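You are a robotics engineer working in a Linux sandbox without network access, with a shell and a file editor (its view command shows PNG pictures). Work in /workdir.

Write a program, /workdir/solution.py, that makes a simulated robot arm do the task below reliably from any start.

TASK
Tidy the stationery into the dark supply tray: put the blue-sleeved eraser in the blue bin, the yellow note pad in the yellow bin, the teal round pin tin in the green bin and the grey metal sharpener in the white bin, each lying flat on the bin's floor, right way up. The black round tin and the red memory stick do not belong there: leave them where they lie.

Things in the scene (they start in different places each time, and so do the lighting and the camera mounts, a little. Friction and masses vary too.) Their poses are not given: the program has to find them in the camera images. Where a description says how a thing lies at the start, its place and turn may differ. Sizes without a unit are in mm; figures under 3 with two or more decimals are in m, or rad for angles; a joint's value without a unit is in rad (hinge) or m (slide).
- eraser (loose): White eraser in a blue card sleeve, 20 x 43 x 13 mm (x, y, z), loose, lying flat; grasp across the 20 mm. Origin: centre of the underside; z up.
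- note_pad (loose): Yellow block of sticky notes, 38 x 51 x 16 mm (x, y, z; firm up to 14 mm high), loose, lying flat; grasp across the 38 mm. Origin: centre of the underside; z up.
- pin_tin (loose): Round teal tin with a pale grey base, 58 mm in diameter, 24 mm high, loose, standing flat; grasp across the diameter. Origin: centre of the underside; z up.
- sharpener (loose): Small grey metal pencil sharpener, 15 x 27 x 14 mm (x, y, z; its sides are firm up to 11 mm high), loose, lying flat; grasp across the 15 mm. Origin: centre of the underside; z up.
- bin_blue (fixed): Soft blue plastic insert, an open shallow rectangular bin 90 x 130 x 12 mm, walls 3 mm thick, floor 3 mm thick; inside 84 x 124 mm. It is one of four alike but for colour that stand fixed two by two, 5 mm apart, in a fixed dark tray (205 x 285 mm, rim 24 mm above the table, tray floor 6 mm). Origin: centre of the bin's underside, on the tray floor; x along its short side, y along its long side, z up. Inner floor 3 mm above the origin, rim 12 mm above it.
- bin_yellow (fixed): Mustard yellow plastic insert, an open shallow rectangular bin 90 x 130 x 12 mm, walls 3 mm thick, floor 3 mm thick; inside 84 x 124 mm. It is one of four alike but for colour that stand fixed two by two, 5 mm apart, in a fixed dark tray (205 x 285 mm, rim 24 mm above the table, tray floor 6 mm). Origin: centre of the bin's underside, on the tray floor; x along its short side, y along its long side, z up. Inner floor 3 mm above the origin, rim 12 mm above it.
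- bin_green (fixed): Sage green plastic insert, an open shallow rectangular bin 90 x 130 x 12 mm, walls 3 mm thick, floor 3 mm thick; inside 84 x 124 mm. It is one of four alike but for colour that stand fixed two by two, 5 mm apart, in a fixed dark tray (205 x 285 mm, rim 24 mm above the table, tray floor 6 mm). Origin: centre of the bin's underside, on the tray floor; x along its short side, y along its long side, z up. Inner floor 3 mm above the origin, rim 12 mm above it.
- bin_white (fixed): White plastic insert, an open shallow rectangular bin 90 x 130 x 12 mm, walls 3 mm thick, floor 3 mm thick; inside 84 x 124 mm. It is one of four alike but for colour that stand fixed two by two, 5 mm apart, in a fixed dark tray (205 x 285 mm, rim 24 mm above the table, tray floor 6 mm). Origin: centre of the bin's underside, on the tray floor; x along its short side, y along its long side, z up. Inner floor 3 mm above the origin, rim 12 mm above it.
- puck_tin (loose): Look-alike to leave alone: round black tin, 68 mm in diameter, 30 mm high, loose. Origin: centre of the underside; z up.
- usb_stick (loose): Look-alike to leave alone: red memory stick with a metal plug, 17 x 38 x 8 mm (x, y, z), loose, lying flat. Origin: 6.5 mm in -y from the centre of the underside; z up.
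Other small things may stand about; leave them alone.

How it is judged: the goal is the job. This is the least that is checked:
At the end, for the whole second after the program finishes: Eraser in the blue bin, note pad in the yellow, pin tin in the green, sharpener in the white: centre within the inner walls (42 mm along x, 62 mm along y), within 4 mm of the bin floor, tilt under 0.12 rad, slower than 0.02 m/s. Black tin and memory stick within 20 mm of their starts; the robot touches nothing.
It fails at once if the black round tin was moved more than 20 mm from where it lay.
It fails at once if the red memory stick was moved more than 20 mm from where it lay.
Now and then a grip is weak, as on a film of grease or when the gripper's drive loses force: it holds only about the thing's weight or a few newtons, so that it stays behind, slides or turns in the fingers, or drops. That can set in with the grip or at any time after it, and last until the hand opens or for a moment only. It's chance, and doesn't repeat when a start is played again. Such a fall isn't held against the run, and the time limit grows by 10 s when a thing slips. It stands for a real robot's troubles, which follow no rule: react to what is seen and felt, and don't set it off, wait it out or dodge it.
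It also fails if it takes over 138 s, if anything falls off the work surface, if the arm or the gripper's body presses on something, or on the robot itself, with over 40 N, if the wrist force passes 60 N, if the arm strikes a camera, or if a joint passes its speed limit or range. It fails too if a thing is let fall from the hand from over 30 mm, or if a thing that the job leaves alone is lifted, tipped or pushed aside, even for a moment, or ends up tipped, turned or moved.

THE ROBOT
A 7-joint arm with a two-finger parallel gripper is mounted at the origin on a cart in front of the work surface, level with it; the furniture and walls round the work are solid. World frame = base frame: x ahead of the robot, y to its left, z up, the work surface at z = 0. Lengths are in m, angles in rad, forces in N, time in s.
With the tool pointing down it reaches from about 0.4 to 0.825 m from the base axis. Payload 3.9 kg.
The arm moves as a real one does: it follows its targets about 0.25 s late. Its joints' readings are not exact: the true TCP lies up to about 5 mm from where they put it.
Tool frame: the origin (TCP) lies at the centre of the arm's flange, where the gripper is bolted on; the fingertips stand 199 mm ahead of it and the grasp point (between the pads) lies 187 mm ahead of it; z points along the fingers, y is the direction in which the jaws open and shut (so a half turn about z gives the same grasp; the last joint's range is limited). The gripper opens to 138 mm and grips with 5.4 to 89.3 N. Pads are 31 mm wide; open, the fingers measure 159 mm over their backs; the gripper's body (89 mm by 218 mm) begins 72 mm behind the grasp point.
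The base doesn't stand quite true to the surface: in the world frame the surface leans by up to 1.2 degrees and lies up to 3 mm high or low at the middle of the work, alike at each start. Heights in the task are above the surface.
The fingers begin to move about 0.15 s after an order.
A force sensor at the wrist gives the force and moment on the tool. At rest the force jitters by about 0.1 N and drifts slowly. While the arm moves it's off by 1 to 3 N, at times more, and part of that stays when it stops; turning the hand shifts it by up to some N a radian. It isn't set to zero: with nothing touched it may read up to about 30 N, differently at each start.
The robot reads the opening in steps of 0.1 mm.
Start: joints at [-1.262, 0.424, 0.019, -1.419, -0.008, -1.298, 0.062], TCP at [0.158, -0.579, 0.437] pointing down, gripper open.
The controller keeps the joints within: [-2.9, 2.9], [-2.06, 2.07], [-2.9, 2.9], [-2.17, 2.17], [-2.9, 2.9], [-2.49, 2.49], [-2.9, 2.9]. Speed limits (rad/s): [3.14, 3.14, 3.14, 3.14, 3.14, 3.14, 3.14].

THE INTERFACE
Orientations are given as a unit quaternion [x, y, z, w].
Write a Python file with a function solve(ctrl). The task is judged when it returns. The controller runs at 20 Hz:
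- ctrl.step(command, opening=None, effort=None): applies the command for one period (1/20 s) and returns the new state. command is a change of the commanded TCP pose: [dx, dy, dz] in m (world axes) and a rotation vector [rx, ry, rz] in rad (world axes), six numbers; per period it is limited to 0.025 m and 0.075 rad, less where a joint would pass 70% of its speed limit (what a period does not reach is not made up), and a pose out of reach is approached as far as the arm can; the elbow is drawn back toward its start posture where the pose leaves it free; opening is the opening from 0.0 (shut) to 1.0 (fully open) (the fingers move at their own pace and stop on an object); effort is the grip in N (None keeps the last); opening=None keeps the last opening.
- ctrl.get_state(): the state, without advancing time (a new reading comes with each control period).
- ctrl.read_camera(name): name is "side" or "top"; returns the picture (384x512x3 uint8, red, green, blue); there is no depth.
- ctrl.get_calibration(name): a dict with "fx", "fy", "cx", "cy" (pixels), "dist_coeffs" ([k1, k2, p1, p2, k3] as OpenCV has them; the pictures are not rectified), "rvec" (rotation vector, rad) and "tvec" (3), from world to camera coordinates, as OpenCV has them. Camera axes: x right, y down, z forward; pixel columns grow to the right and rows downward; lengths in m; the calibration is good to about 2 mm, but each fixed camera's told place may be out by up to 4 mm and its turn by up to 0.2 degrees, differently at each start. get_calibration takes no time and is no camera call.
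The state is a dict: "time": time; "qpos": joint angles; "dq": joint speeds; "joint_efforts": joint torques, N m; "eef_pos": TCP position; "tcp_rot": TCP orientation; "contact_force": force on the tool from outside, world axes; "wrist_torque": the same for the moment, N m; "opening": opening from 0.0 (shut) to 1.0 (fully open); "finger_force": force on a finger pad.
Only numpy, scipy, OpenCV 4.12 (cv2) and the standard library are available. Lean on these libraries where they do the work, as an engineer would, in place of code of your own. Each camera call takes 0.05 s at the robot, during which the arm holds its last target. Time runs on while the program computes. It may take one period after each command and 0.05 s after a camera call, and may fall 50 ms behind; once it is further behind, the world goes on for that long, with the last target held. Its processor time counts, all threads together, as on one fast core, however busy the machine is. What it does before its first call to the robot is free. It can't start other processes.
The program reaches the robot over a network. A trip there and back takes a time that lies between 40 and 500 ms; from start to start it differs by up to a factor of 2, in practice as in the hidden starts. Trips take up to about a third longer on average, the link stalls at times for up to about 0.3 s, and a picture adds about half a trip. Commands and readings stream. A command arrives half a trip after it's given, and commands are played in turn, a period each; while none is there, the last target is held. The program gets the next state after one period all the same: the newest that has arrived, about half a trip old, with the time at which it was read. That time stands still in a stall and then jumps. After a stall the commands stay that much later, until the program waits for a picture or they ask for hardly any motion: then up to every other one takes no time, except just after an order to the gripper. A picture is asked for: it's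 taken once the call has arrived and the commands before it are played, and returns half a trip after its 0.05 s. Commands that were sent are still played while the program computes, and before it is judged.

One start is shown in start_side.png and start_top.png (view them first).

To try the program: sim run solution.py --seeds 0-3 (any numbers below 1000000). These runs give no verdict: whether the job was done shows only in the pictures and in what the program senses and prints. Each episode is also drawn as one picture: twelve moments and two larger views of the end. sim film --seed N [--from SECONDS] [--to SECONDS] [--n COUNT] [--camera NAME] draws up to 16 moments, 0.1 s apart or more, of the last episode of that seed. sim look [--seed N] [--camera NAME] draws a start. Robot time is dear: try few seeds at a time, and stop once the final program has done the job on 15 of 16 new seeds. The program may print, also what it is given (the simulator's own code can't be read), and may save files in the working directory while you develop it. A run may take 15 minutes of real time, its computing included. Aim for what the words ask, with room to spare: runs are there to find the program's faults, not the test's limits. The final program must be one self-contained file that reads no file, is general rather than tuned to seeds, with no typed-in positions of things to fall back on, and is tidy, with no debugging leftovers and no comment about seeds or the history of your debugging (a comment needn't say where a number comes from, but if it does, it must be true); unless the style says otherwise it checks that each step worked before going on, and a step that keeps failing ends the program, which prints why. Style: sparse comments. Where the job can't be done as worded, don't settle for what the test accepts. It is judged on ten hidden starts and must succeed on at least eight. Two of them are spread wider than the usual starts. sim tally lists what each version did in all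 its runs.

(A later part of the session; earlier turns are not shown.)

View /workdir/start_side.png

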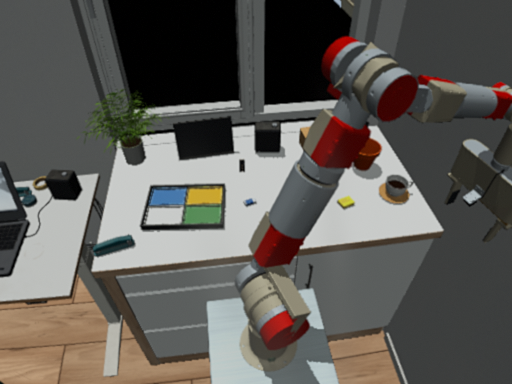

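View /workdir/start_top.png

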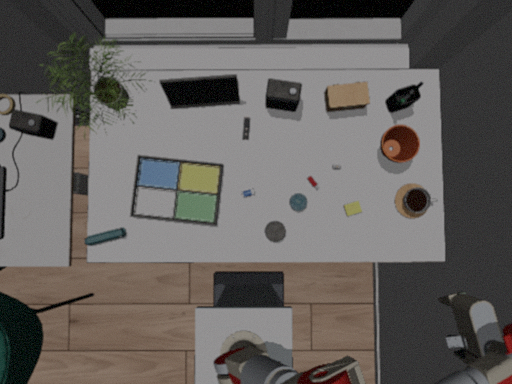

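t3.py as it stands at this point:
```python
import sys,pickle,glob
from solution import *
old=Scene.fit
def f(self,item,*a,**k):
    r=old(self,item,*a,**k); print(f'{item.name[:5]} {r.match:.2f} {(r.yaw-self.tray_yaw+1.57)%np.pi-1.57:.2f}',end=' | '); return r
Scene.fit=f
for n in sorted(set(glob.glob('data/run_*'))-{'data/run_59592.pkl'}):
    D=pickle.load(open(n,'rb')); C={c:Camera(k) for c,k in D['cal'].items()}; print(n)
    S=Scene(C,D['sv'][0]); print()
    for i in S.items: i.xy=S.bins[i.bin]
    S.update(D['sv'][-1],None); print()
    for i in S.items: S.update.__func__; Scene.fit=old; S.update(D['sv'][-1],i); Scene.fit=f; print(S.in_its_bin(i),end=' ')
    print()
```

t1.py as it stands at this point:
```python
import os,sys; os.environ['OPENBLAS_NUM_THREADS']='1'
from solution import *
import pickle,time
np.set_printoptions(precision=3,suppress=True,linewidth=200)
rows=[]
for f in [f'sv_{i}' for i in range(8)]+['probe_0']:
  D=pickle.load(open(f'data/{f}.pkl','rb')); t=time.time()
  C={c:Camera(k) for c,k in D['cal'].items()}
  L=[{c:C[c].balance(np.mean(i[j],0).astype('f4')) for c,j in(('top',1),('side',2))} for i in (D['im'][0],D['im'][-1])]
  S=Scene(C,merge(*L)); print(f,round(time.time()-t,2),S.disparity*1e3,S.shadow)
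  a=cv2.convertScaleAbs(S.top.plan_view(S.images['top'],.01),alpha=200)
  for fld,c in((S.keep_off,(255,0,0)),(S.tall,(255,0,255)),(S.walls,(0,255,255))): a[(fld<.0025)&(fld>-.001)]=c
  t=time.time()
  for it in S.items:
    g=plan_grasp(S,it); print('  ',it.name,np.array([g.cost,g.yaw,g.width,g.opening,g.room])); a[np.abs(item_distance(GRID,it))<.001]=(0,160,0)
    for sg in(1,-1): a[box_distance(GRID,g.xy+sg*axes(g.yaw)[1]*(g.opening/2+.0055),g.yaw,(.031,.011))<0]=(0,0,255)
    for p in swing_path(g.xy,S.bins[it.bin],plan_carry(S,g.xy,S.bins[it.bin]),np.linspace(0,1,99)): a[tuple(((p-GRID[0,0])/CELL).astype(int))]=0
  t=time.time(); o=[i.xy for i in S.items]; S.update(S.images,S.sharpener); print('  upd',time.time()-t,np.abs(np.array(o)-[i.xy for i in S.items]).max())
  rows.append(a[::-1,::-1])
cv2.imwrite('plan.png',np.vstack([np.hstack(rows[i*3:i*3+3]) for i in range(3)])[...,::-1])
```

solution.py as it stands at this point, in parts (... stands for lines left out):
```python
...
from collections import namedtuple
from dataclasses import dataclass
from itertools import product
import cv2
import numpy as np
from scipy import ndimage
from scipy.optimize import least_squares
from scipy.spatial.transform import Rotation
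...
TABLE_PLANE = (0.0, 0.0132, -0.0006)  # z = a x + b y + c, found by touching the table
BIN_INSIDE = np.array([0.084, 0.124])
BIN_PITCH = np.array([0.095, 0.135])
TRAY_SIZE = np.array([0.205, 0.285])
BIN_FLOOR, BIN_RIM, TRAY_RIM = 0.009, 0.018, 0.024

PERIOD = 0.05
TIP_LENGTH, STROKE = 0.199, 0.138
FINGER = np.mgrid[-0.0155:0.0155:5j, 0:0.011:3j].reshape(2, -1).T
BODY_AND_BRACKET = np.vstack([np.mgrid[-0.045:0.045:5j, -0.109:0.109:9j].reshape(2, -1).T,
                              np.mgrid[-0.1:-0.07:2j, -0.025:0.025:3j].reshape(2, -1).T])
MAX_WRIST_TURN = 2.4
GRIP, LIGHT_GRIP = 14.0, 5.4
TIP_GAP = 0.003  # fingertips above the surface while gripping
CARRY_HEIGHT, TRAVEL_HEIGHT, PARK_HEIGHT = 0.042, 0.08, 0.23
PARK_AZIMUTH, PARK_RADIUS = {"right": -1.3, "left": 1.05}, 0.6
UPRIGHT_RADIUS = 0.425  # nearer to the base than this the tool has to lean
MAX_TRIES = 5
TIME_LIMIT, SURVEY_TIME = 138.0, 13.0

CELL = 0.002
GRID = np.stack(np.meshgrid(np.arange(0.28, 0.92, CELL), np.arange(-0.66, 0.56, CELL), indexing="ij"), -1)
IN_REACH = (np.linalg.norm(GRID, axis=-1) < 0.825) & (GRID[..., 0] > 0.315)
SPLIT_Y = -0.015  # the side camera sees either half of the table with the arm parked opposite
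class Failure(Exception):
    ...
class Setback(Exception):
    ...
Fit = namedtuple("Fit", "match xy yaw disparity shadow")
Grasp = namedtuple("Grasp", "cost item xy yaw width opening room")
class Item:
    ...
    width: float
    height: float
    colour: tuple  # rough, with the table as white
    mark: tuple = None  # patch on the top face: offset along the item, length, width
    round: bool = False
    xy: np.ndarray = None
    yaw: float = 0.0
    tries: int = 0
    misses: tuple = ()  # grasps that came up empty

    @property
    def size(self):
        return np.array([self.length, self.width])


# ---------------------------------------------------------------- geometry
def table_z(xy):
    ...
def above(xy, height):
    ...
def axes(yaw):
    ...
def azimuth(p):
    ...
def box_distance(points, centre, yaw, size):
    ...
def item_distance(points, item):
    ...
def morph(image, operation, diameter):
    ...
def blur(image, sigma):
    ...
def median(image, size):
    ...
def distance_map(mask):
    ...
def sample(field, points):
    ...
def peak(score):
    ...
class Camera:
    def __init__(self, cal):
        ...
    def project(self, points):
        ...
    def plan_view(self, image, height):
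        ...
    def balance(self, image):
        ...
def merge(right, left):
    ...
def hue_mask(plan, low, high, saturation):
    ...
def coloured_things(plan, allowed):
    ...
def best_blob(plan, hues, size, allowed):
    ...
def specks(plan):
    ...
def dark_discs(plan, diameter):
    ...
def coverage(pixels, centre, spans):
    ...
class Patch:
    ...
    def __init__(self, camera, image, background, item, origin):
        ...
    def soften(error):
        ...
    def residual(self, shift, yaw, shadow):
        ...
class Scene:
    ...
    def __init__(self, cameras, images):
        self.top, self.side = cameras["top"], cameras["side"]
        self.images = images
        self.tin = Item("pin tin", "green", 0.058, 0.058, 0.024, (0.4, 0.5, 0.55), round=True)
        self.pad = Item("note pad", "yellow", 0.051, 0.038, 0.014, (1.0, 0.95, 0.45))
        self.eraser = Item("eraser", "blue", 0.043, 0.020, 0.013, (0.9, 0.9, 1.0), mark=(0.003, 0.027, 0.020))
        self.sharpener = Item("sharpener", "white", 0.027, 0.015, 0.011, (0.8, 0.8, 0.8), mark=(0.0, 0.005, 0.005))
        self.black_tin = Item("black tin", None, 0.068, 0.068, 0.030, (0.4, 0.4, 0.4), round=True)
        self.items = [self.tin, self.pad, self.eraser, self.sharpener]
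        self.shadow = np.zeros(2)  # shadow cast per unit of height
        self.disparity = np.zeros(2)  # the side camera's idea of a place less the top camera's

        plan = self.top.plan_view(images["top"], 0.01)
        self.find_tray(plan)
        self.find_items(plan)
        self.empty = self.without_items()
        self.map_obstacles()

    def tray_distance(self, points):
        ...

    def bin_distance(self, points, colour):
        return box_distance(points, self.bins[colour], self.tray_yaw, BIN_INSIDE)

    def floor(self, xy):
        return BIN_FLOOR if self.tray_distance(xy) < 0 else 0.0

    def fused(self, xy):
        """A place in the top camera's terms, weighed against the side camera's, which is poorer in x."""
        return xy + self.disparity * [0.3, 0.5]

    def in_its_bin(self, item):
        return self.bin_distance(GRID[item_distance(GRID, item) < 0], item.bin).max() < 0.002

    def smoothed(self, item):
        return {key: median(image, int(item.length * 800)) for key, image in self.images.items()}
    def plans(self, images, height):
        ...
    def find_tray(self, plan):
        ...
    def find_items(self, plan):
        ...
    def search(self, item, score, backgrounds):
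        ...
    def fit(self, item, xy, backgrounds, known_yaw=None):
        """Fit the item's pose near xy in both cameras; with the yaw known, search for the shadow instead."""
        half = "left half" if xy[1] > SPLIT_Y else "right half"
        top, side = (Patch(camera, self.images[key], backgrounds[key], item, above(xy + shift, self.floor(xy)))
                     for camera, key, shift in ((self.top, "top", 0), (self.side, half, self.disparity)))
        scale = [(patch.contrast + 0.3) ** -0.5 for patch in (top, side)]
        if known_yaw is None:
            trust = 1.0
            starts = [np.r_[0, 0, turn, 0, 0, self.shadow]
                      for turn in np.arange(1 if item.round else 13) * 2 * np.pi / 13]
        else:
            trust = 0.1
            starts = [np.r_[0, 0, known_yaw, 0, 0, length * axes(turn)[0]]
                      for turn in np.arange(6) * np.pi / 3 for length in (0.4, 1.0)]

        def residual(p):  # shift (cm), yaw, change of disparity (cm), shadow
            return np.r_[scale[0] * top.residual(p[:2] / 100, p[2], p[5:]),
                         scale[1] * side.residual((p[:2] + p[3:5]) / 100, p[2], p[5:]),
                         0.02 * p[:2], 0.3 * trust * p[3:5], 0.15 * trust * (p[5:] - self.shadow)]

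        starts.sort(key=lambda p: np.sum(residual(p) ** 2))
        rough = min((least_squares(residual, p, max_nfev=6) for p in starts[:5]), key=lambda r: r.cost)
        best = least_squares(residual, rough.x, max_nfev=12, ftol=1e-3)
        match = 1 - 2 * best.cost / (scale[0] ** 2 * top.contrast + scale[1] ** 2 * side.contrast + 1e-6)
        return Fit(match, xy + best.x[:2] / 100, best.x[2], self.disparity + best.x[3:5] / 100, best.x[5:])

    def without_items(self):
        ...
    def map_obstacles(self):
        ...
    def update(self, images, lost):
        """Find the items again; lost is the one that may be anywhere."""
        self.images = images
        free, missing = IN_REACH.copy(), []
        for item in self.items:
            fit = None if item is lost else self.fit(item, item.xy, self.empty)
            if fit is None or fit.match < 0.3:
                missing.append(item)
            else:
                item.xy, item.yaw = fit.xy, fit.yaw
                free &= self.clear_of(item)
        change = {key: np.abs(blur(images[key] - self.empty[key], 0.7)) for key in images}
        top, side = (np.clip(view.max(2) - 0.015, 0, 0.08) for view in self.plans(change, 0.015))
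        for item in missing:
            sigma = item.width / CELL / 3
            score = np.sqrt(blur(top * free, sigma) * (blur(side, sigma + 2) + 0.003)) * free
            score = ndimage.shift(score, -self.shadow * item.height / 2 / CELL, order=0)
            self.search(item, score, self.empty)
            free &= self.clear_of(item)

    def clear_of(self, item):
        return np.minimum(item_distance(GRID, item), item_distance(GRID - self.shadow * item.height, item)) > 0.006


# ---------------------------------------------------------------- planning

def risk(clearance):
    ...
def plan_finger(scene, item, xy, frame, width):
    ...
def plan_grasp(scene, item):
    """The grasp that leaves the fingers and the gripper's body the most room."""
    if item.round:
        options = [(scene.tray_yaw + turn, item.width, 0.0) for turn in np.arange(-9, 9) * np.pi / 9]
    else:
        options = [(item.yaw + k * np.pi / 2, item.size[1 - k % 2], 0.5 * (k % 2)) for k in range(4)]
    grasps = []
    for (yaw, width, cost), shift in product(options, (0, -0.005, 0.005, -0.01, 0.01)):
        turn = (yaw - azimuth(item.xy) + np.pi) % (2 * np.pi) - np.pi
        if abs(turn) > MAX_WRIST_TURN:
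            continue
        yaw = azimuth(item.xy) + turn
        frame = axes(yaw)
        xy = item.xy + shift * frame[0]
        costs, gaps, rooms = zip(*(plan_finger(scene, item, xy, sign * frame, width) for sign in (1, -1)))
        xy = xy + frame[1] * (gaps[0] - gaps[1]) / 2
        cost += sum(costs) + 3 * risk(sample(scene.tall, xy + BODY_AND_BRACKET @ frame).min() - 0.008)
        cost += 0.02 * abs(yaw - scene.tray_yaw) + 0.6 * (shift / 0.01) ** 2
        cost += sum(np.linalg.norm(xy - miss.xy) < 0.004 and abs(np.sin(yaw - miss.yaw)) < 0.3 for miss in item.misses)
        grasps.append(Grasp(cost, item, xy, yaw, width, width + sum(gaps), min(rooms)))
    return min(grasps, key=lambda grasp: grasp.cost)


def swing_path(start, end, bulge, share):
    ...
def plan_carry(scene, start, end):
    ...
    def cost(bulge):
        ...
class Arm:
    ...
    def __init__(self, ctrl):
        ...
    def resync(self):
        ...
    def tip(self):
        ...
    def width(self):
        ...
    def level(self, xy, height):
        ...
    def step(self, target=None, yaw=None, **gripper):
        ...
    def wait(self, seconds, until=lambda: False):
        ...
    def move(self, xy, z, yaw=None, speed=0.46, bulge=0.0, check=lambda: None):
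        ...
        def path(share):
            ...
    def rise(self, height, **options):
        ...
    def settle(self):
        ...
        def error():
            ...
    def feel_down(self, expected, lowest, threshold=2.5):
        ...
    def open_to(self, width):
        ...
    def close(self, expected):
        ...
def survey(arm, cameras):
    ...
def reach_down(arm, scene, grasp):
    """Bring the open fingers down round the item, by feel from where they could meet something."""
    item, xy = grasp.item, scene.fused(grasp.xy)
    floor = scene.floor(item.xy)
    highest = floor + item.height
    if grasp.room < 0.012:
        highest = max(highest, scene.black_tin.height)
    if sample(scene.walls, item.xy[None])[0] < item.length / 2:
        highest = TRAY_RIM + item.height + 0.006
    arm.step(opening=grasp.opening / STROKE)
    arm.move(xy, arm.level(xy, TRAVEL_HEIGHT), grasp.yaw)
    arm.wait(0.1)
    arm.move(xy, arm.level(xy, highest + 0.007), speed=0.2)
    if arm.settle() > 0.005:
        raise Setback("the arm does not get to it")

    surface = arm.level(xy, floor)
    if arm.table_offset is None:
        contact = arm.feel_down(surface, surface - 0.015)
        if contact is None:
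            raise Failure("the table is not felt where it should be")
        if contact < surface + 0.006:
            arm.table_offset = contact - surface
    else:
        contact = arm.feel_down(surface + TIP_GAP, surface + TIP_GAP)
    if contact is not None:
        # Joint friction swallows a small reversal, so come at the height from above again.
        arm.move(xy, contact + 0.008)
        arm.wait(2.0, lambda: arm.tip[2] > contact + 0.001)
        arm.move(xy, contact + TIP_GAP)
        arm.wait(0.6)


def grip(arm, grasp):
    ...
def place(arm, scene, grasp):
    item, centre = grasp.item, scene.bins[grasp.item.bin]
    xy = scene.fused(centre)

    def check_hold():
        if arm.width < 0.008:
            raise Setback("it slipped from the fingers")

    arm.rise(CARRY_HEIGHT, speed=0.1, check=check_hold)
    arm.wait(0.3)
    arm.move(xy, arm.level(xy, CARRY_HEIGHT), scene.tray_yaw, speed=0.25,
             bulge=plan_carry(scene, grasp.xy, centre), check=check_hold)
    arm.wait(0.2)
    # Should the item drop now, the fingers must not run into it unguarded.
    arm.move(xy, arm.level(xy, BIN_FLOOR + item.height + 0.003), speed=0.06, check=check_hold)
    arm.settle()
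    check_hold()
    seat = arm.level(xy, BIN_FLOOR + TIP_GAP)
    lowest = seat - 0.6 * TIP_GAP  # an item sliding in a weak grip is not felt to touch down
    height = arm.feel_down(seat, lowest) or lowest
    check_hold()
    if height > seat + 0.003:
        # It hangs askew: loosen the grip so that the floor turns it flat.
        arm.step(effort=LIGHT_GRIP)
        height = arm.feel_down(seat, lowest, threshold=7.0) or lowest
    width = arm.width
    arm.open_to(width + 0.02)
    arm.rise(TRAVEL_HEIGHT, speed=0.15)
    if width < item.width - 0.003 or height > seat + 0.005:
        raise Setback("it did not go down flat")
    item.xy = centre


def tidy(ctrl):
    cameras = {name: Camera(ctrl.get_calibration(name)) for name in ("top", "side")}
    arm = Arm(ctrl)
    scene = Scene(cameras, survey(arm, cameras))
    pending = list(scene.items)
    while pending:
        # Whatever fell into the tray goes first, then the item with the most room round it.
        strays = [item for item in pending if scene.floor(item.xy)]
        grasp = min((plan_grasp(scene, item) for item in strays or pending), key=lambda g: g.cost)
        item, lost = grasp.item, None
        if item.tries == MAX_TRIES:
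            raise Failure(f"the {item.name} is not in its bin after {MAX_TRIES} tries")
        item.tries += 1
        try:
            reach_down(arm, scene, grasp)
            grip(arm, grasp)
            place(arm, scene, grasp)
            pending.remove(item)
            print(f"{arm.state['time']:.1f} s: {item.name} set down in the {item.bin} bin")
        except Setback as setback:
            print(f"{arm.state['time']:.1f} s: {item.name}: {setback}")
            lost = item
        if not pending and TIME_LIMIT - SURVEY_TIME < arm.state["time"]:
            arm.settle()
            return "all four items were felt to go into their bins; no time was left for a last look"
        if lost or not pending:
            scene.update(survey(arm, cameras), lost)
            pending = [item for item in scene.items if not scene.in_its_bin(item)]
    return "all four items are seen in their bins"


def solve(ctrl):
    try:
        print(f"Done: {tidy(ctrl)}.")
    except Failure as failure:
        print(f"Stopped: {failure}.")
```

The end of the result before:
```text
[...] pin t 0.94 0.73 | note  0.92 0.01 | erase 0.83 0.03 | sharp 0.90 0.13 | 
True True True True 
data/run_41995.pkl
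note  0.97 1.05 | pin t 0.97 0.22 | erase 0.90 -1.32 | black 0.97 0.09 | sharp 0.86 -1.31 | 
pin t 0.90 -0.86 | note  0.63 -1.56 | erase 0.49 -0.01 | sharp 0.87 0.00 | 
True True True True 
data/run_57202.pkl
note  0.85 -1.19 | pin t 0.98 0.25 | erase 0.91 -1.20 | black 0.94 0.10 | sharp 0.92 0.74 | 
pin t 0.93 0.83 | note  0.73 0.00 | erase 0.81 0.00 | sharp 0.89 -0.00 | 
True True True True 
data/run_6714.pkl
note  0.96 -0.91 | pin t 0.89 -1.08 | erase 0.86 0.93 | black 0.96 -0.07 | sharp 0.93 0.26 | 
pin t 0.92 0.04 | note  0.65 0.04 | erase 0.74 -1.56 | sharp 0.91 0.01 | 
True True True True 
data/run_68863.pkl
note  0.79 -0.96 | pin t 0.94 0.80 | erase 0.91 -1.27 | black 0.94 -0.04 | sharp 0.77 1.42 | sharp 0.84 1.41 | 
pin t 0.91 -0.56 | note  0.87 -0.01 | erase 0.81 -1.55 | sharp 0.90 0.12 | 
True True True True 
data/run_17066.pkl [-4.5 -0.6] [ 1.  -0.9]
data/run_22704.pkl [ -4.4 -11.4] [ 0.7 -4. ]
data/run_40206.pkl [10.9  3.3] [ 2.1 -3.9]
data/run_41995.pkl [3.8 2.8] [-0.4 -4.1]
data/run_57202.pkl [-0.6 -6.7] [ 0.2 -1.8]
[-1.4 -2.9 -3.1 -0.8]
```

```bash
cd /workdir; export OPENBLAS_NUM_THREADS=1; python3 - <<'E'
import pickle
from solution import *
old=Scene.fit
def f(self,item,xy,*a,**k):
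    r=old(self,item,xy,*a,**k); print(item.name,xy,round(r.match,2),r.xy,r.yaw); return r
D=pickle.load(open('data/run_22704.pkl','rb')); C={c:Camera(k) for c,k in D['cal'].items()}
S=Scene(C,D['sv'][0]); print(S.bins,S.shadow)
for i in S.items: i.xy=S.bins[i.bin]
Scene.fit=f; S.update(D['sv'][-1],S.eraser)
E
```

```text
{'blue': array([0.56048596, 0.08353849]), 'green': array([0.54528042, 0.21767943]), 'yellow': array([0.45088494, 0.20697923]), 'white': array([0.46609049, 0.07283829])} [-1.34510969  0.01653629]
pin tin [0.54528042 0.21767943] 0.87 [0.54761439 0.21405055] 0.07659392629882511
note pad [0.45088494 0.20697923] 0.74 [0.45065112 0.20224891] 0.11284519725409173
sharpener [0.46609049 0.07283829] 0.88 [0.46776943 0.07001541] 3.217535935609457
eraser [0.552 0.074] 0.51 [0.54862094 0.07917751] 0.07786995342150999
eraser [0.54862094 0.07917751] 0.51 [0.54870556 0.07918151] 0.07773871055155412
eraser [ 0.502 -0.446] 0.86 [ 0.50440729 -0.45232184] 0.7181555764836277
eraser [ 0.50440729 -0.45232184] 0.86 [ 0.5044391  -0.45235081] 3.861886857375737
eraser [0.596 0.076] 0.23 [0.59610957 0.08337766] 0.11061211416316315
eraser [0.59610957 0.08337766] 0.21 [0.59607967 0.0836087 ] 0.12371860691112377
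```

```bash
cd /workdir; export OPENBLAS_NUM_THREADS=1; python3 - <<'E'
s=open('solution.py').read()
def rep(a,b):
    global s
    assert a in s,a
    s=s.replace(a,b)
rep('''            starts = [np.r_[0, 0, turn, 0, 0, self.shadow]
''','''            starts = [np.r_[shift, turn, 0, 0, self.shadow] for shift in product((-0.5, 0, 0.5), repeat=2)
''')
rep('''        self.empty = self.without_items()
''','''        self.empty = self.without_items()
        self.painted = {item: ~self.clear_of(item, 0.015) for item in self.items}
''')
rep('''            self.search(item, score, self.empty)
''','''            for other in self.items:
                if other is not item:
                    score[self.painted[other]] *= 0.4  # flaws of the painting also show as change
            self.search(item, score, self.empty)
''')
rep("def clear_of(self, item):","def clear_of(self, item, margin=0.006):")
rep("item.height, item)) > 0.006","item.height, item)) > margin")
rep('''    def fused(self, xy):
        """A place in the top camera's terms, weighed against the side camera's, which is poorer in x."""
        return xy + self.disparity * [0.3, 0.5]
''','''    def aim(self, xy):
        """Where to send the arm for a place seen by the top camera; the side camera has a say."""
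        return xy + self.disparity * [0.3, 0.5] - ARM_BIAS @ axes(azimuth(xy))
''')
rep("scene.fused(","scene.aim(")
rep("MAX_WRIST_TURN = 2.4\n","ARM_BIAS = np.array([-0.0024, -0.0021])  # radial, tangential; measured from where items landed\nMAX_WRIST_TURN = 2.4\n")
open('solution.py','w').write(s)
E
python3 t3.py; python3 t1.py | grep -E "sv_|probe|sharp"
(cat solution.py devtail.py inject.py; echo "SPOTS={'sharpener':(-.04,-.122)}") > inj.py; sim run inj.py --seeds 8
cat solution.py devtail.py > dev.py; for s in 23 52 71; do sim run dev.py --seeds $s; done
```

```text
data/run_17066.pkl
note  0.96 0.12 | pin t 0.95 1.47 | erase 0.70 -0.73 | black 0.95 -1.41 | sharp 0.82 1.34 | sharp 0.74 1.36 | 
pin t 0.93 0.69 | note  0.88 0.01 | erase 0.81 -0.03 | sharp 0.86 0.04 | 
True True True True 
data/run_22704.pkl
note  0.96 -0.68 | pin t 0.97 0.02 | erase 0.62 -0.23 | black 0.94 -0.55 | sharp 0.64 -0.45 | 
pin t 0.87 -0.42 | note  0.74 0.00 | erase 0.82 -0.00 | sharp 0.88 -0.02 | 
True True True True 
data/run_40206.pkl
note  0.95 0.10 | pin t 0.98 -0.07 | erase 0.88 -0.24 | black 0.93 -1.32 | sharp 0.90 -0.53 | 
pin t 0.94 0.73 | note  0.92 0.01 | erase 0.83 0.03 | sharp 0.90 0.17 | 
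True True True True 
data/run_41995.pkl
note  0.97 1.05 | pin t 0.97 0.22 | erase 0.90 -1.32 | black 0.97 1.32 | sharp 0.86 -1.31 | 
pin t 0.90 -0.06 | note  0.85 0.00 | erase 0.78 -0.02 | sharp 0.88 -0.02 | 
True True True True 
data/run_57202.pkl
note  0.85 -1.19 | pin t 0.98 0.25 | erase 0.91 -1.20 | black 0.94 -0.21 | sharp 0.91 0.76 | 
pin t 0.93 0.83 | note  0.73 0.00 | erase 0.81 0.00 | sharp 0.89 -0.03 | 
True True True True 
data/run_6714.pkl
note  0.96 -0.91 | pin t 0.89 -1.08 | erase 0.86 0.93 | black 0.96 -1.25 | sharp 0.93 0.25 | 
pin t 0.92 1.05 | note  0.65 0.04 | erase 0.74 -1.56 | sharp 0.91 0.00 | 
True True True True 
data/run_68863.pkl
note  0.79 -0.96 | pin t 0.94 0.80 | erase 0.91 -1.27 | black 0.94 -0.13 | sharp 0.77 1.42 | sharp 0.84 1.42 | 
pin t 0.91 -0.89 | note  0.87 -0.01 | erase 0.81 -1.54 | sharp 0.90 0.12 | 
True True True True 
sv_0 2.52 [0.28  2.754] [-0.161  0.08 ]
   sharpener [0.068 0.53  0.015 0.042 0.011]
sv_1 2.43 [ 1.078 -6.467] [ 0.023 -0.337]
   sharpener [0.012 0.018 0.015 0.047 0.054]
sv_2 2.46 [10.894  3.348] [-0.66  -0.573]
   sharpener [ 0.217 -0.763  0.015  0.047  0.045]
sv_3 2.5 [-0.295 -1.526] [0.137 0.186]
   sharpener [0.029 1.148 0.015 0.047 0.061]
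sv_4 2.59 [-4.511 -0.628] [-0.006  0.179]
   sharpener [0.08  1.141 0.015 0.043 0.012]
sv_5 2.46 [2.248 1.698] [-0.21   0.051]
   sharpener [0.017 0.266 0.015 0.047 0.021]
sv_6 2.38 [5.121 3.338] [0.38  0.885]
   sharpener [0.015 0.262 0.015 0.047 0.062]
sv_7 2.35 [-6.43   3.852] [-0.439 -1.364]
   sharpener [ 0.113 -0.421  0.015  0.047  0.01 ]
probe_0 2.41 [ 0.706 -0.339] [-0.135  0.067]
   sharpener [ 0.036 -1.542  0.015  0.047  0.033]
seed 8: ran (105.97 s, 3.82 s of it while the program computed)
  peaks (forces smoothed over 0.04 s; joint_speed as a share of its limit): {'wrist_N': 10.38, 'joint_speed': 0.32}
  printed:
       16.8 contact 0.4
       19.7 closed 56.9 F 14.0 at [ 0.381  -0.3411] yaw 0.14
       28.3 contact 12.2
    29.4 s: pin tin set down in the green bin
       35.8 closed 14.8 F 14.0 at [ 0.4456 -0.239 ] yaw 0.02
    39.3 s: sharpener: injected
       seen [('pin tin', array([ 2., -2.]), 0.51), ('note pad', array([  22., -535.]), 0.53), ('eraser', array([ 123., -302.]), -1.0), ('sharpener', array([ -72., -189.]), 0.36)]
       57.8 closed 25.9 F 14.0 at [0.4473 0.0527] yaw -1.07
       63.4 contact 12.1
    64.6 s: sharpener set down in the white bin
       72.1 closed 38.1 F 14.0 at [ 0.5633 -0.4399] yaw 0.67
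       79.2 contact 11.9
    80.4 s: note pad set down in the yellow bin
       86.8 closed 18.8 F 14.0 at [ 0.5706 -0.2187] yaw -0.86
    94.8 s: eraser set down in the blue bin
       seen [('pin tin', array([ 2., -2.]), 1.07), ('note pad', array([ 5., -4.]), -0.01), ('eraser', array([-4., -4.]), 0.02), ('sharpener', array([10., -2.]), 1.55)]
    Done: all four items are seen in their bins.
    data/run_59592.pkl
seed 8 drawn, picture: /workdir/pics/film_19_8.png
1 run
seed 23: ran (80.03 s, 2.96 s of it while the program computed)
  peaks (forces smoothed over 0.04 s; joint_speed as a share of its limit): {'wrist_N': 13.29, 'joint_speed': 0.22}
  printed:
       15.2 contact 0.3
       18.1 closed 57.7 F 14.0 at [ 0.3746 -0.3108] yaw -0.20
       25.5 contact 12.1
    26.6 s: pin tin set down in the green bin
       32.9 closed 38.1 F 14.0 at [ 0.6723 -0.2483] yaw -0.18
       39.4 contact 12.1
    40.7 s: note pad set down in the yellow bin
       47.3 closed 18.8 F 14.0 at [ 0.5553 -0.1915] yaw -0.41
       53.3 contact 12.0
    54.4 s: eraser set down in the blue bin
       62.2 closed 14.8 F 14.0 at [ 0.4607 -0.2268] yaw -0.42
    69.1 s: sharpener set down in the white bin
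       seen [('pin tin', array([ 3., -1.]), 1.57), ('note pad', array([-0., -2.]), 0.02), ('eraser', array([0., 0.]), 0.04), ('sharpener', array([ 0., -2.]), 0.02)]
    Done: all four items are seen in their bins.
    data/run_91733.pkl
seed 23 drawn, picture: /workdir/pics/film_20_23.png
1 run
seed 52: ran (82.33 s, 2.88 s of it while the program computed)
  peaks (forces smoothed over 0.04 s; joint_speed as a share of its limit): {'wrist_N': 8.58, 'joint_speed': 0.27}
  printed:
       14.0 contact -0.1
       17.0 closed 14.8 F 14.0 at [ 0.5964 -0.2238] yaw 0.22
       22.8 contact 12.3
    23.9 s: sharpener set down in the white bin
       31.1 closed 57.0 F 14.0 at [ 0.5417 -0.2746] yaw -0.24
       37.5 contact 11.9
    38.6 s: pin tin set down in the green bin
       45.0 closed 38.1 F 14.0 at [ 0.3821 -0.3466] yaw -1.26
       52.6 contact 11.0
    53.9 s: note pad set down in the yellow bin
       61.1 closed 43.2 F 1.2 at [ 0.5706 -0.3603] yaw -0.27
       63.1 closed 42.9 F 14.0 at [ 0.5706 -0.3603] yaw -0.27
       70.2 contact 11.6
    71.3 s: eraser set down in the blue bin
       seen [('pin tin', array([ 0., -0.]), 0.68), ('note pad', array([ 1., -4.]), -0.02), ('eraser', array([-1., -2.]), 1.57), ('sharpener', array([ 1., -2.]), 0.05)]
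    Done: all four items are seen in their bins.
    data/run_97608.pkl
seed 52 drawn, picture: /workdir/pics/film_21_52.png
1 run
seed 71: ran (85.0 s, 2.86 s of it while the program computed)
  peaks (forces smoothed over 0.04 s; joint_speed as a share of its limit): {'wrist_N': 10.56, 'joint_speed': 0.45}
  printed:
       15.1 contact 0.2
       18.1 closed 57.2 F 14.0 at [ 0.5526 -0.3222] yaw 0.06
       24.8 contact 15.6
       27.4 contact 11.6
    28.6 s: pin tin set down in the green bin
       35.4 closed 38.1 F 5.6 at [ 0.5653 -0.1618] yaw 1.23
       37.3 closed 38.1 F 14.0 at [ 0.5653 -0.1618] yaw 1.23
       42.7 contact 12.4
    43.8 s: note pad set down in the yellow bin
       50.4 closed 18.8 F 14.0 at [ 0.5399 -0.2248] yaw -0.14
    58.0 s: eraser set down in the blue bin
       67.5 closed 14.8 F 14.0 at [ 0.4817 -0.3403] yaw -0.46
       73.2 contact 11.8
    74.3 s: sharpener set down in the white bin
       seen [('pin tin', array([1., 2.]), -0.72), ('note pad', array([-1.,  1.]), 0.01), ('eraser', array([2., 3.]), -0.04), ('sharpener', array([0., 3.]), 0.05)]
    Done: all four items are seen in their bins.
    data/run_28236.pkl
seed 71 drawn, picture: /workdir/pics/film_22_71.png
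1 run
```

```bash
cd /workdir; python3 - <<'E'
s=open('solution.py').read()
def rep(a,b):
    global s
    assert a in s,a
    s=s.replace(a,b)
rep('''        cost += sum(costs) + 3 * risk(sample(scene.tall, xy + BODY_AND_BRACKET @ frame).min() - 0.008)
''','''        body_room = sample(scene.tall, xy + BODY_AND_BRACKET @ frame).min() - 0.008
        cost += sum(costs) + 3 * risk(body_room)
''')
rep("min(rooms)))","min(*rooms, body_room)))")
rep("MAX_TRIES = 5","MAX_TRIES = 4")
rep("    tries: int = 0\n","    tries: int = 0\n    slipped: bool = False\n")
rep('''            raise Setback("it slipped''','''            item.slipped = True
            raise Setback("it slipped''')
rep('''            return "all four items were felt to go into their bins; no time was left for a last look"
''','''            print("No time is left for a last look.")
            break
''')
rep('''    return "all four items are seen in their bins"
''','''    for item in scene.items:
        if item.slipped:
            print(f"The {item.name} slipped on the way; which side of it is up was not checked.")
''')
rep('''        print(f"Done: {tidy(ctrl)}.")
''','''        tidy(ctrl)
        print("Done: all four items are in their bins.")
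''')
open('solution.py','w').write(s)
E
sed -n '1,75p;455,520p;640,800p' solution.py; awk 'length>120' solution.py; sim run solution.py --seeds 1000-1003
```

```text
"""Tidy four stationery items into the coloured bins of the supply tray."""
from collections import namedtuple
from dataclasses import dataclass
from itertools import product

import cv2
import numpy as np
from scipy import ndimage
from scipy.optimize import least_squares
from scipy.spatial.transform import Rotation

cv2.setNumThreads(1)

TABLE_PLANE = (0.0, 0.0132, -0.0006)  # z = a x + b y + c, found by touching the table
BIN_INSIDE = np.array([0.084, 0.124])
BIN_PITCH = np.array([0.095, 0.135])
TRAY_SIZE = np.array([0.205, 0.285])
BIN_FLOOR, BIN_RIM, TRAY_RIM = 0.009, 0.018, 0.024

PERIOD = 0.05
TIP_LENGTH, STROKE = 0.199, 0.138
FINGER = np.mgrid[-0.0155:0.0155:5j, 0:0.011:3j].reshape(2, -1).T
BODY_AND_BRACKET = np.vstack([np.mgrid[-0.045:0.045:5j, -0.109:0.109:9j].reshape(2, -1).T,
                              np.mgrid[-0.1:-0.07:2j, -0.025:0.025:3j].reshape(2, -1).T])
ARM_BIAS = np.array([-0.0024, -0.0021])  # radial, tangential; measured from where items landed
MAX_WRIST_TURN = 2.4
GRIP, LIGHT_GRIP = 14.0, 5.4
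TIP_GAP = 0.003  # fingertips above the surface while gripping
CARRY_HEIGHT, TRAVEL_HEIGHT, PARK_HEIGHT = 0.042, 0.08, 0.23
PARK_AZIMUTH, PARK_RADIUS = {"right": -1.3, "left": 1.05}, 0.6
UPRIGHT_RADIUS = 0.425  # nearer to the base than this the tool has to lean
MAX_TRIES = 4
TIME_LIMIT, SURVEY_TIME = 138.0, 13.0

CELL = 0.002
GRID = np.stack(np.meshgrid(np.arange(0.28, 0.92, CELL), np.arange(-0.66, 0.56, CELL), indexing="ij"), -1)
IN_REACH = (np.linalg.norm(GRID, axis=-1) < 0.825) & (GRID[..., 0] > 0.315)
SPLIT_Y = -0.015  # the side camera sees either half of the table with the arm parked opposite


class Failure(Exception):
    """The job cannot go on."""


class Setback(Exception):
    """One attempt went wrong; look again and retry."""


Fit = namedtuple("Fit", "match xy yaw disparity shadow")
Grasp = namedtuple("Grasp", "cost item xy yaw width opening room")


@dataclass(eq=False)
class Item:
    name: str
    bin: str
    length: float
    width: float
    height: float
    colour: tuple  # rough, with the table as white
    mark: tuple = None  # patch on the top face: offset along the item, length, width
    round: bool = False
    xy: np.ndarray = None
    yaw: float = 0.0
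    tries: int = 0
    slipped: bool = False
    misses: tuple = ()  # grasps that came up empty

    @property
    def size(self):
        return np.array([self.length, self.width])


# ---------------------------------------------------------------- geometry

        top, side = (np.clip(view.max(2) - 0.015, 0, 0.08) for view in self.plans(change, 0.015))
        for item in missing:
            sigma = item.width / CELL / 3
            score = np.sqrt(blur(top * free, sigma) * (blur(side, sigma + 2) + 0.003)) * free
            score = ndimage.shift(score, -self.shadow * item.height / 2 / CELL, order=0)
            for other in self.items:
                if other is not item:
                    score[self.painted[other]] *= 0.4  # flaws of the painting also show as change
            self.search(item, score, self.empty)
            free &= self.clear_of(item)

    def clear_of(self, item, margin=0.006):
        return np.minimum(item_distance(GRID, item), item_distance(GRID - self.shadow * item.height, item)) > margin


# ---------------------------------------------------------------- planning

def risk(clearance):
    return np.exp(-np.maximum(clearance, 0) / 0.003) - np.minimum(clearance, 0) / 0.003


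def plan_finger(scene, item, xy, frame, width):
    """Cost, gap to the item and room to spare of the finger on the frame's +y side."""
    gaps = np.arange(0.004, 0.0165, 0.001)
    points = xy + (FINGER + (width / 2 + gaps)[:, None, None] * [0, 1]) @ frame
    distances = [sample(field, points) for field in (scene.keep_off, scene.doubtful, scene.walls)]
    distances.append(np.min([item_distance(points, other) for other in scene.items if other is not item], 0))
    room = np.minimum.accumulate(np.min(distances, 2), 1)  # over the whole closing stroke
    costs = (1 + item.tries / 2) * risk(gaps) + [3, 0.15, 1, 1] @ risk(room)
    best = np.argmin(costs)
    return costs[best], gaps[best], room[:, best].min()


def plan_grasp(scene, item):
    """The grasp that leaves the fingers and the gripper's body the most room."""
    if item.round:
        options = [(scene.tray_yaw + turn, item.width, 0.0) for turn in np.arange(-9, 9) * np.pi / 9]
    else:
        options = [(item.yaw + k * np.pi / 2, item.size[1 - k % 2], 0.5 * (k % 2)) for k in range(4)]
    grasps = []
    for (yaw, width, cost), shift in product(options, (0, -0.005, 0.005, -0.01, 0.01)):
        turn = (yaw - azimuth(item.xy) + np.pi) % (2 * np.pi) - np.pi
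        if abs(turn) > MAX_WRIST_TURN:
            continue
        yaw = azimuth(item.xy) + turn
        frame = axes(yaw)
        xy = item.xy + shift * frame[0]
        costs, gaps, rooms = zip(*(plan_finger(scene, item, xy, sign * frame, width) for sign in (1, -1)))
        xy = xy + frame[1] * (gaps[0] - gaps[1]) / 2
        body_room = sample(scene.tall, xy + BODY_AND_BRACKET @ frame).min() - 0.008
        cost += sum(costs) + 3 * risk(body_room)
        cost += 0.02 * abs(yaw - scene.tray_yaw) + 0.6 * (shift / 0.01) ** 2
        cost += sum(np.linalg.norm(xy - miss.xy) < 0.004 and abs(np.sin(yaw - miss.yaw)) < 0.3 for miss in item.misses)
        grasps.append(Grasp(cost, item, xy, yaw, width, width + sum(gaps), min(*rooms, body_room)))
    return min(grasps, key=lambda grasp: grasp.cost)


def swing_path(start, end, bulge, share):
    """Points along a swing round the base, bowed outward by bulge."""
    angle = azimuth(start) + share * (azimuth(end) - azimuth(start))
    radius = (1 - share) * np.hypot(*start[:2]) + share * np.hypot(*end[:2]) + bulge * np.sin(np.pi * share)
    return (radius * axes(angle)[0]).T


def plan_carry(scene, start, end):
    """The bulge that keeps the load from passing over the things to leave alone."""
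        for width in np.arange(self.width, expected - 0.006, -0.003):
            self.step(opening=width / STROKE, effort=GRIP)
        self.step(opening=0.0, effort=GRIP)
        self.wait(0.4)
        width, since = self.width, self.state["time"]
        for _ in range(round(3 / PERIOD)):
            self.step()
            if abs(self.width - width) > 0.00025:
                width, since = self.width, self.state["time"]
            elif self.state["time"] - since > 0.3:
                break
        return self.width


# ---------------------------------------------------------------- the job

def survey(arm, cameras):
    """Photograph the table with the arm parked on either side, the nearer side first."""
    pictures = {}
    for park in sorted(PARK_AZIMUTH, key=lambda side: abs(PARK_AZIMUTH[side] - azimuth(arm.target))):
        xy = PARK_RADIUS * axes(PARK_AZIMUTH[park])[0]
        away = np.linalg.norm(xy - arm.target[:2]) > 0.03
        if away:
            arm.rise(0.15)
            arm.move(xy, PARK_HEIGHT, PARK_AZIMUTH[park])
            arm.wait(0.4)
        pictures[park] = {
            name: cameras[name].balance(np.mean([arm.ctrl.read_camera(name) for _ in range(count)], 0, np.float32))
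            for name, count in (("top", 2), ("side", 1))}
        if away:
            arm.resync()
    return merge(**pictures)


def reach_down(arm, scene, grasp):
    """Bring the open fingers down round the item, by feel from where they could meet something."""
    item, xy = grasp.item, scene.aim(grasp.xy)
    floor = scene.floor(item.xy)
    highest = floor + item.height
    if grasp.room < 0.012:
        highest = max(highest, scene.black_tin.height)
    if sample(scene.walls, item.xy[None])[0] < item.length / 2:
        highest = TRAY_RIM + item.height + 0.006
    arm.step(opening=grasp.opening / STROKE)
    arm.move(xy, arm.level(xy, TRAVEL_HEIGHT), grasp.yaw)
    arm.wait(0.1)
    arm.move(xy, arm.level(xy, highest + 0.007), speed=0.2)
    if arm.settle() > 0.005:
        raise Setback("the arm does not get to it")

    surface = arm.level(xy, floor)
    if arm.table_offset is None:
        contact = arm.feel_down(surface, surface - 0.015)
        if contact is None:
            raise Failure("the table is not felt where it should be")
        if contact < surface + 0.006:
            arm.table_offset = contact - surface
    else:
        contact = arm.feel_down(surface + TIP_GAP, surface + TIP_GAP)
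    if contact is not None:
        # Joint friction swallows a small reversal, so come at the height from above again.
        arm.move(xy, contact + 0.008)
        arm.wait(2.0, lambda: arm.tip[2] > contact + 0.001)
        arm.move(xy, contact + TIP_GAP)
        arm.wait(0.6)


def grip(arm, grasp):
    item = grasp.item
    for _ in range(3):
        width = arm.close(grasp.width)
        if not item.width - 0.003 < width < np.hypot(*item.size) + 0.002:
            item.misses += (grasp,)
            arm.open_to(grasp.opening)
            raise Setback(f"the fingers closed to {width * 1000:.1f} mm")
        if arm.state["finger_force"] > 0.6 * GRIP:
            return
        arm.open_to(grasp.opening)
    raise Setback("the grip stays weak")


def place(arm, scene, grasp):
    item, centre = grasp.item, scene.bins[grasp.item.bin]
    xy = scene.aim(centre)

    def check_hold():
        if arm.width < 0.008:
            item.slipped = True
            raise Setback("it slipped from the fingers")

    arm.rise(CARRY_HEIGHT, speed=0.1, check=check_hold)
    arm.wait(0.3)
    arm.move(xy, arm.level(xy, CARRY_HEIGHT), scene.tray_yaw, speed=0.25,
             bulge=plan_carry(scene, grasp.xy, centre), check=check_hold)
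    arm.wait(0.2)
    # Should the item drop now, the fingers must not run into it unguarded.
    arm.move(xy, arm.level(xy, BIN_FLOOR + item.height + 0.003), speed=0.06, check=check_hold)
    arm.settle()
    check_hold()
    seat = arm.level(xy, BIN_FLOOR + TIP_GAP)
    lowest = seat - 0.6 * TIP_GAP  # an item sliding in a weak grip is not felt to touch down
    height = arm.feel_down(seat, lowest) or lowest
    check_hold()
    if height > seat + 0.003:
        # It hangs askew: loosen the grip so that the floor turns it flat.
        arm.step(effort=LIGHT_GRIP)
        height = arm.feel_down(seat, lowest, threshold=7.0) or lowest
    width = arm.width
    arm.open_to(width + 0.02)
    arm.rise(TRAVEL_HEIGHT, speed=0.15)
    if width < item.width - 0.003 or height > seat + 0.005:
        raise Setback("it did not go down flat")
    item.xy = centre


def tidy(ctrl):
    cameras = {name: Camera(ctrl.get_calibration(name)) for name in ("top", "side")}
    arm = Arm(ctrl)
    scene = Scene(cameras, survey(arm, cameras))
    pending = list(scene.items)
    while pending:
        # Whatever fell into the tray goes first, then the item with the most room round it.
        strays = [item for item in pending if scene.floor(item.xy)]
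        grasp = min((plan_grasp(scene, item) for item in strays or pending), key=lambda g: g.cost)
        item, lost = grasp.item, None
        if item.tries == MAX_TRIES:
            raise Failure(f"the {item.name} is not in its bin after {MAX_TRIES} tries")
        item.tries += 1
        try:
            reach_down(arm, scene, grasp)
            grip(arm, grasp)
            place(arm, scene, grasp)
            pending.remove(item)
            print(f"{arm.state['time']:.1f} s: {item.name} set down in the {item.bin} bin")
        except Setback as setback:
            print(f"{arm.state['time']:.1f} s: {item.name}: {setback}")
            lost = item
        if not pending and TIME_LIMIT - SURVEY_TIME < arm.state["time"]:
            arm.settle()
            print("No time is left for a last look.")
            break
        if lost or not pending:
            scene.update(survey(arm, cameras), lost)
            pending = [item for item in scene.items if not scene.in_its_bin(item)]
    for item in scene.items:
        if item.slipped:
            print(f"The {item.name} slipped on the way; which side of it is up was not checked.")


def solve(ctrl):
    try:
        tidy(ctrl)
        print("Done: all four items are in their bins.")
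    except Failure as failure:
        print(f"Stopped: {failure}.")
seed 1000: ran (80.1 s, 3.27 s of it while the program computed)
  peaks (forces smoothed over 0.04 s; joint_speed as a share of its limit): {'wrist_N': 9.61, 'joint_speed': 0.43}
  printed:
    25.9 s: note pad set down in the yellow bin
    44.2 s: pin tin set down in the green bin
    56.6 s: sharpener set down in the white bin
    69.7 s: eraser set down in the blue bin
    Done: all four items are in their bins.
seed 1001: ran (85.88 s, 3.05 s of it while the program computed)
  peaks (forces smoothed over 0.04 s; joint_speed as a share of its limit): {'wrist_N': 13.25, 'joint_speed': 0.45}
  printed:
    25.9 s: pin tin set down in the green bin
    40.0 s: eraser set down in the blue bin
    56.3 s: sharpener set down in the white bin
    75.6 s: note pad set down in the yellow bin
    Done: all four items are in their bins.
seed 1002: ran (91.22 s, 3.37 s of it while the program computed)
  peaks (forces smoothed over 0.04 s; joint_speed as a share of its limit): {'wrist_N': 12.85, 'joint_speed': 0.34}
  printed:
    28.3 s: pin tin set down in the green bin
    43.3 s: sharpener set down in the white bin
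    61.3 s: note pad set down in the yellow bin
    80.1 s: eraser set down in the blue bin
    Done: all four items are in their bins.
seed 1003: ran (83.71 s, 3.2 s of it while the program computed)
  peaks (forces smoothed over 0.04 s; joint_speed as a share of its limit): {'wrist_N': 13.48, 'joint_speed': 0.45}
  printed:
    27.4 s: pin tin set down in the green bin
    42.9 s: sharpener set down in the white bin
    58.4 s: note pad set down in the yellow bin
    72.9 s: eraser set down in the blue bin
    Done: all four items are in their bins.
seed 1000 drawn, picture: /workdir/pics/film_26_1000.png
seed 1001 drawn, picture: /workdir/pics/film_26_1001.png
seed 1002 drawn, picture: /workdir/pics/film_26_1002.png
seed 1003 drawn, picture: /workdir/pics/film_26_1003.png
4 run
```

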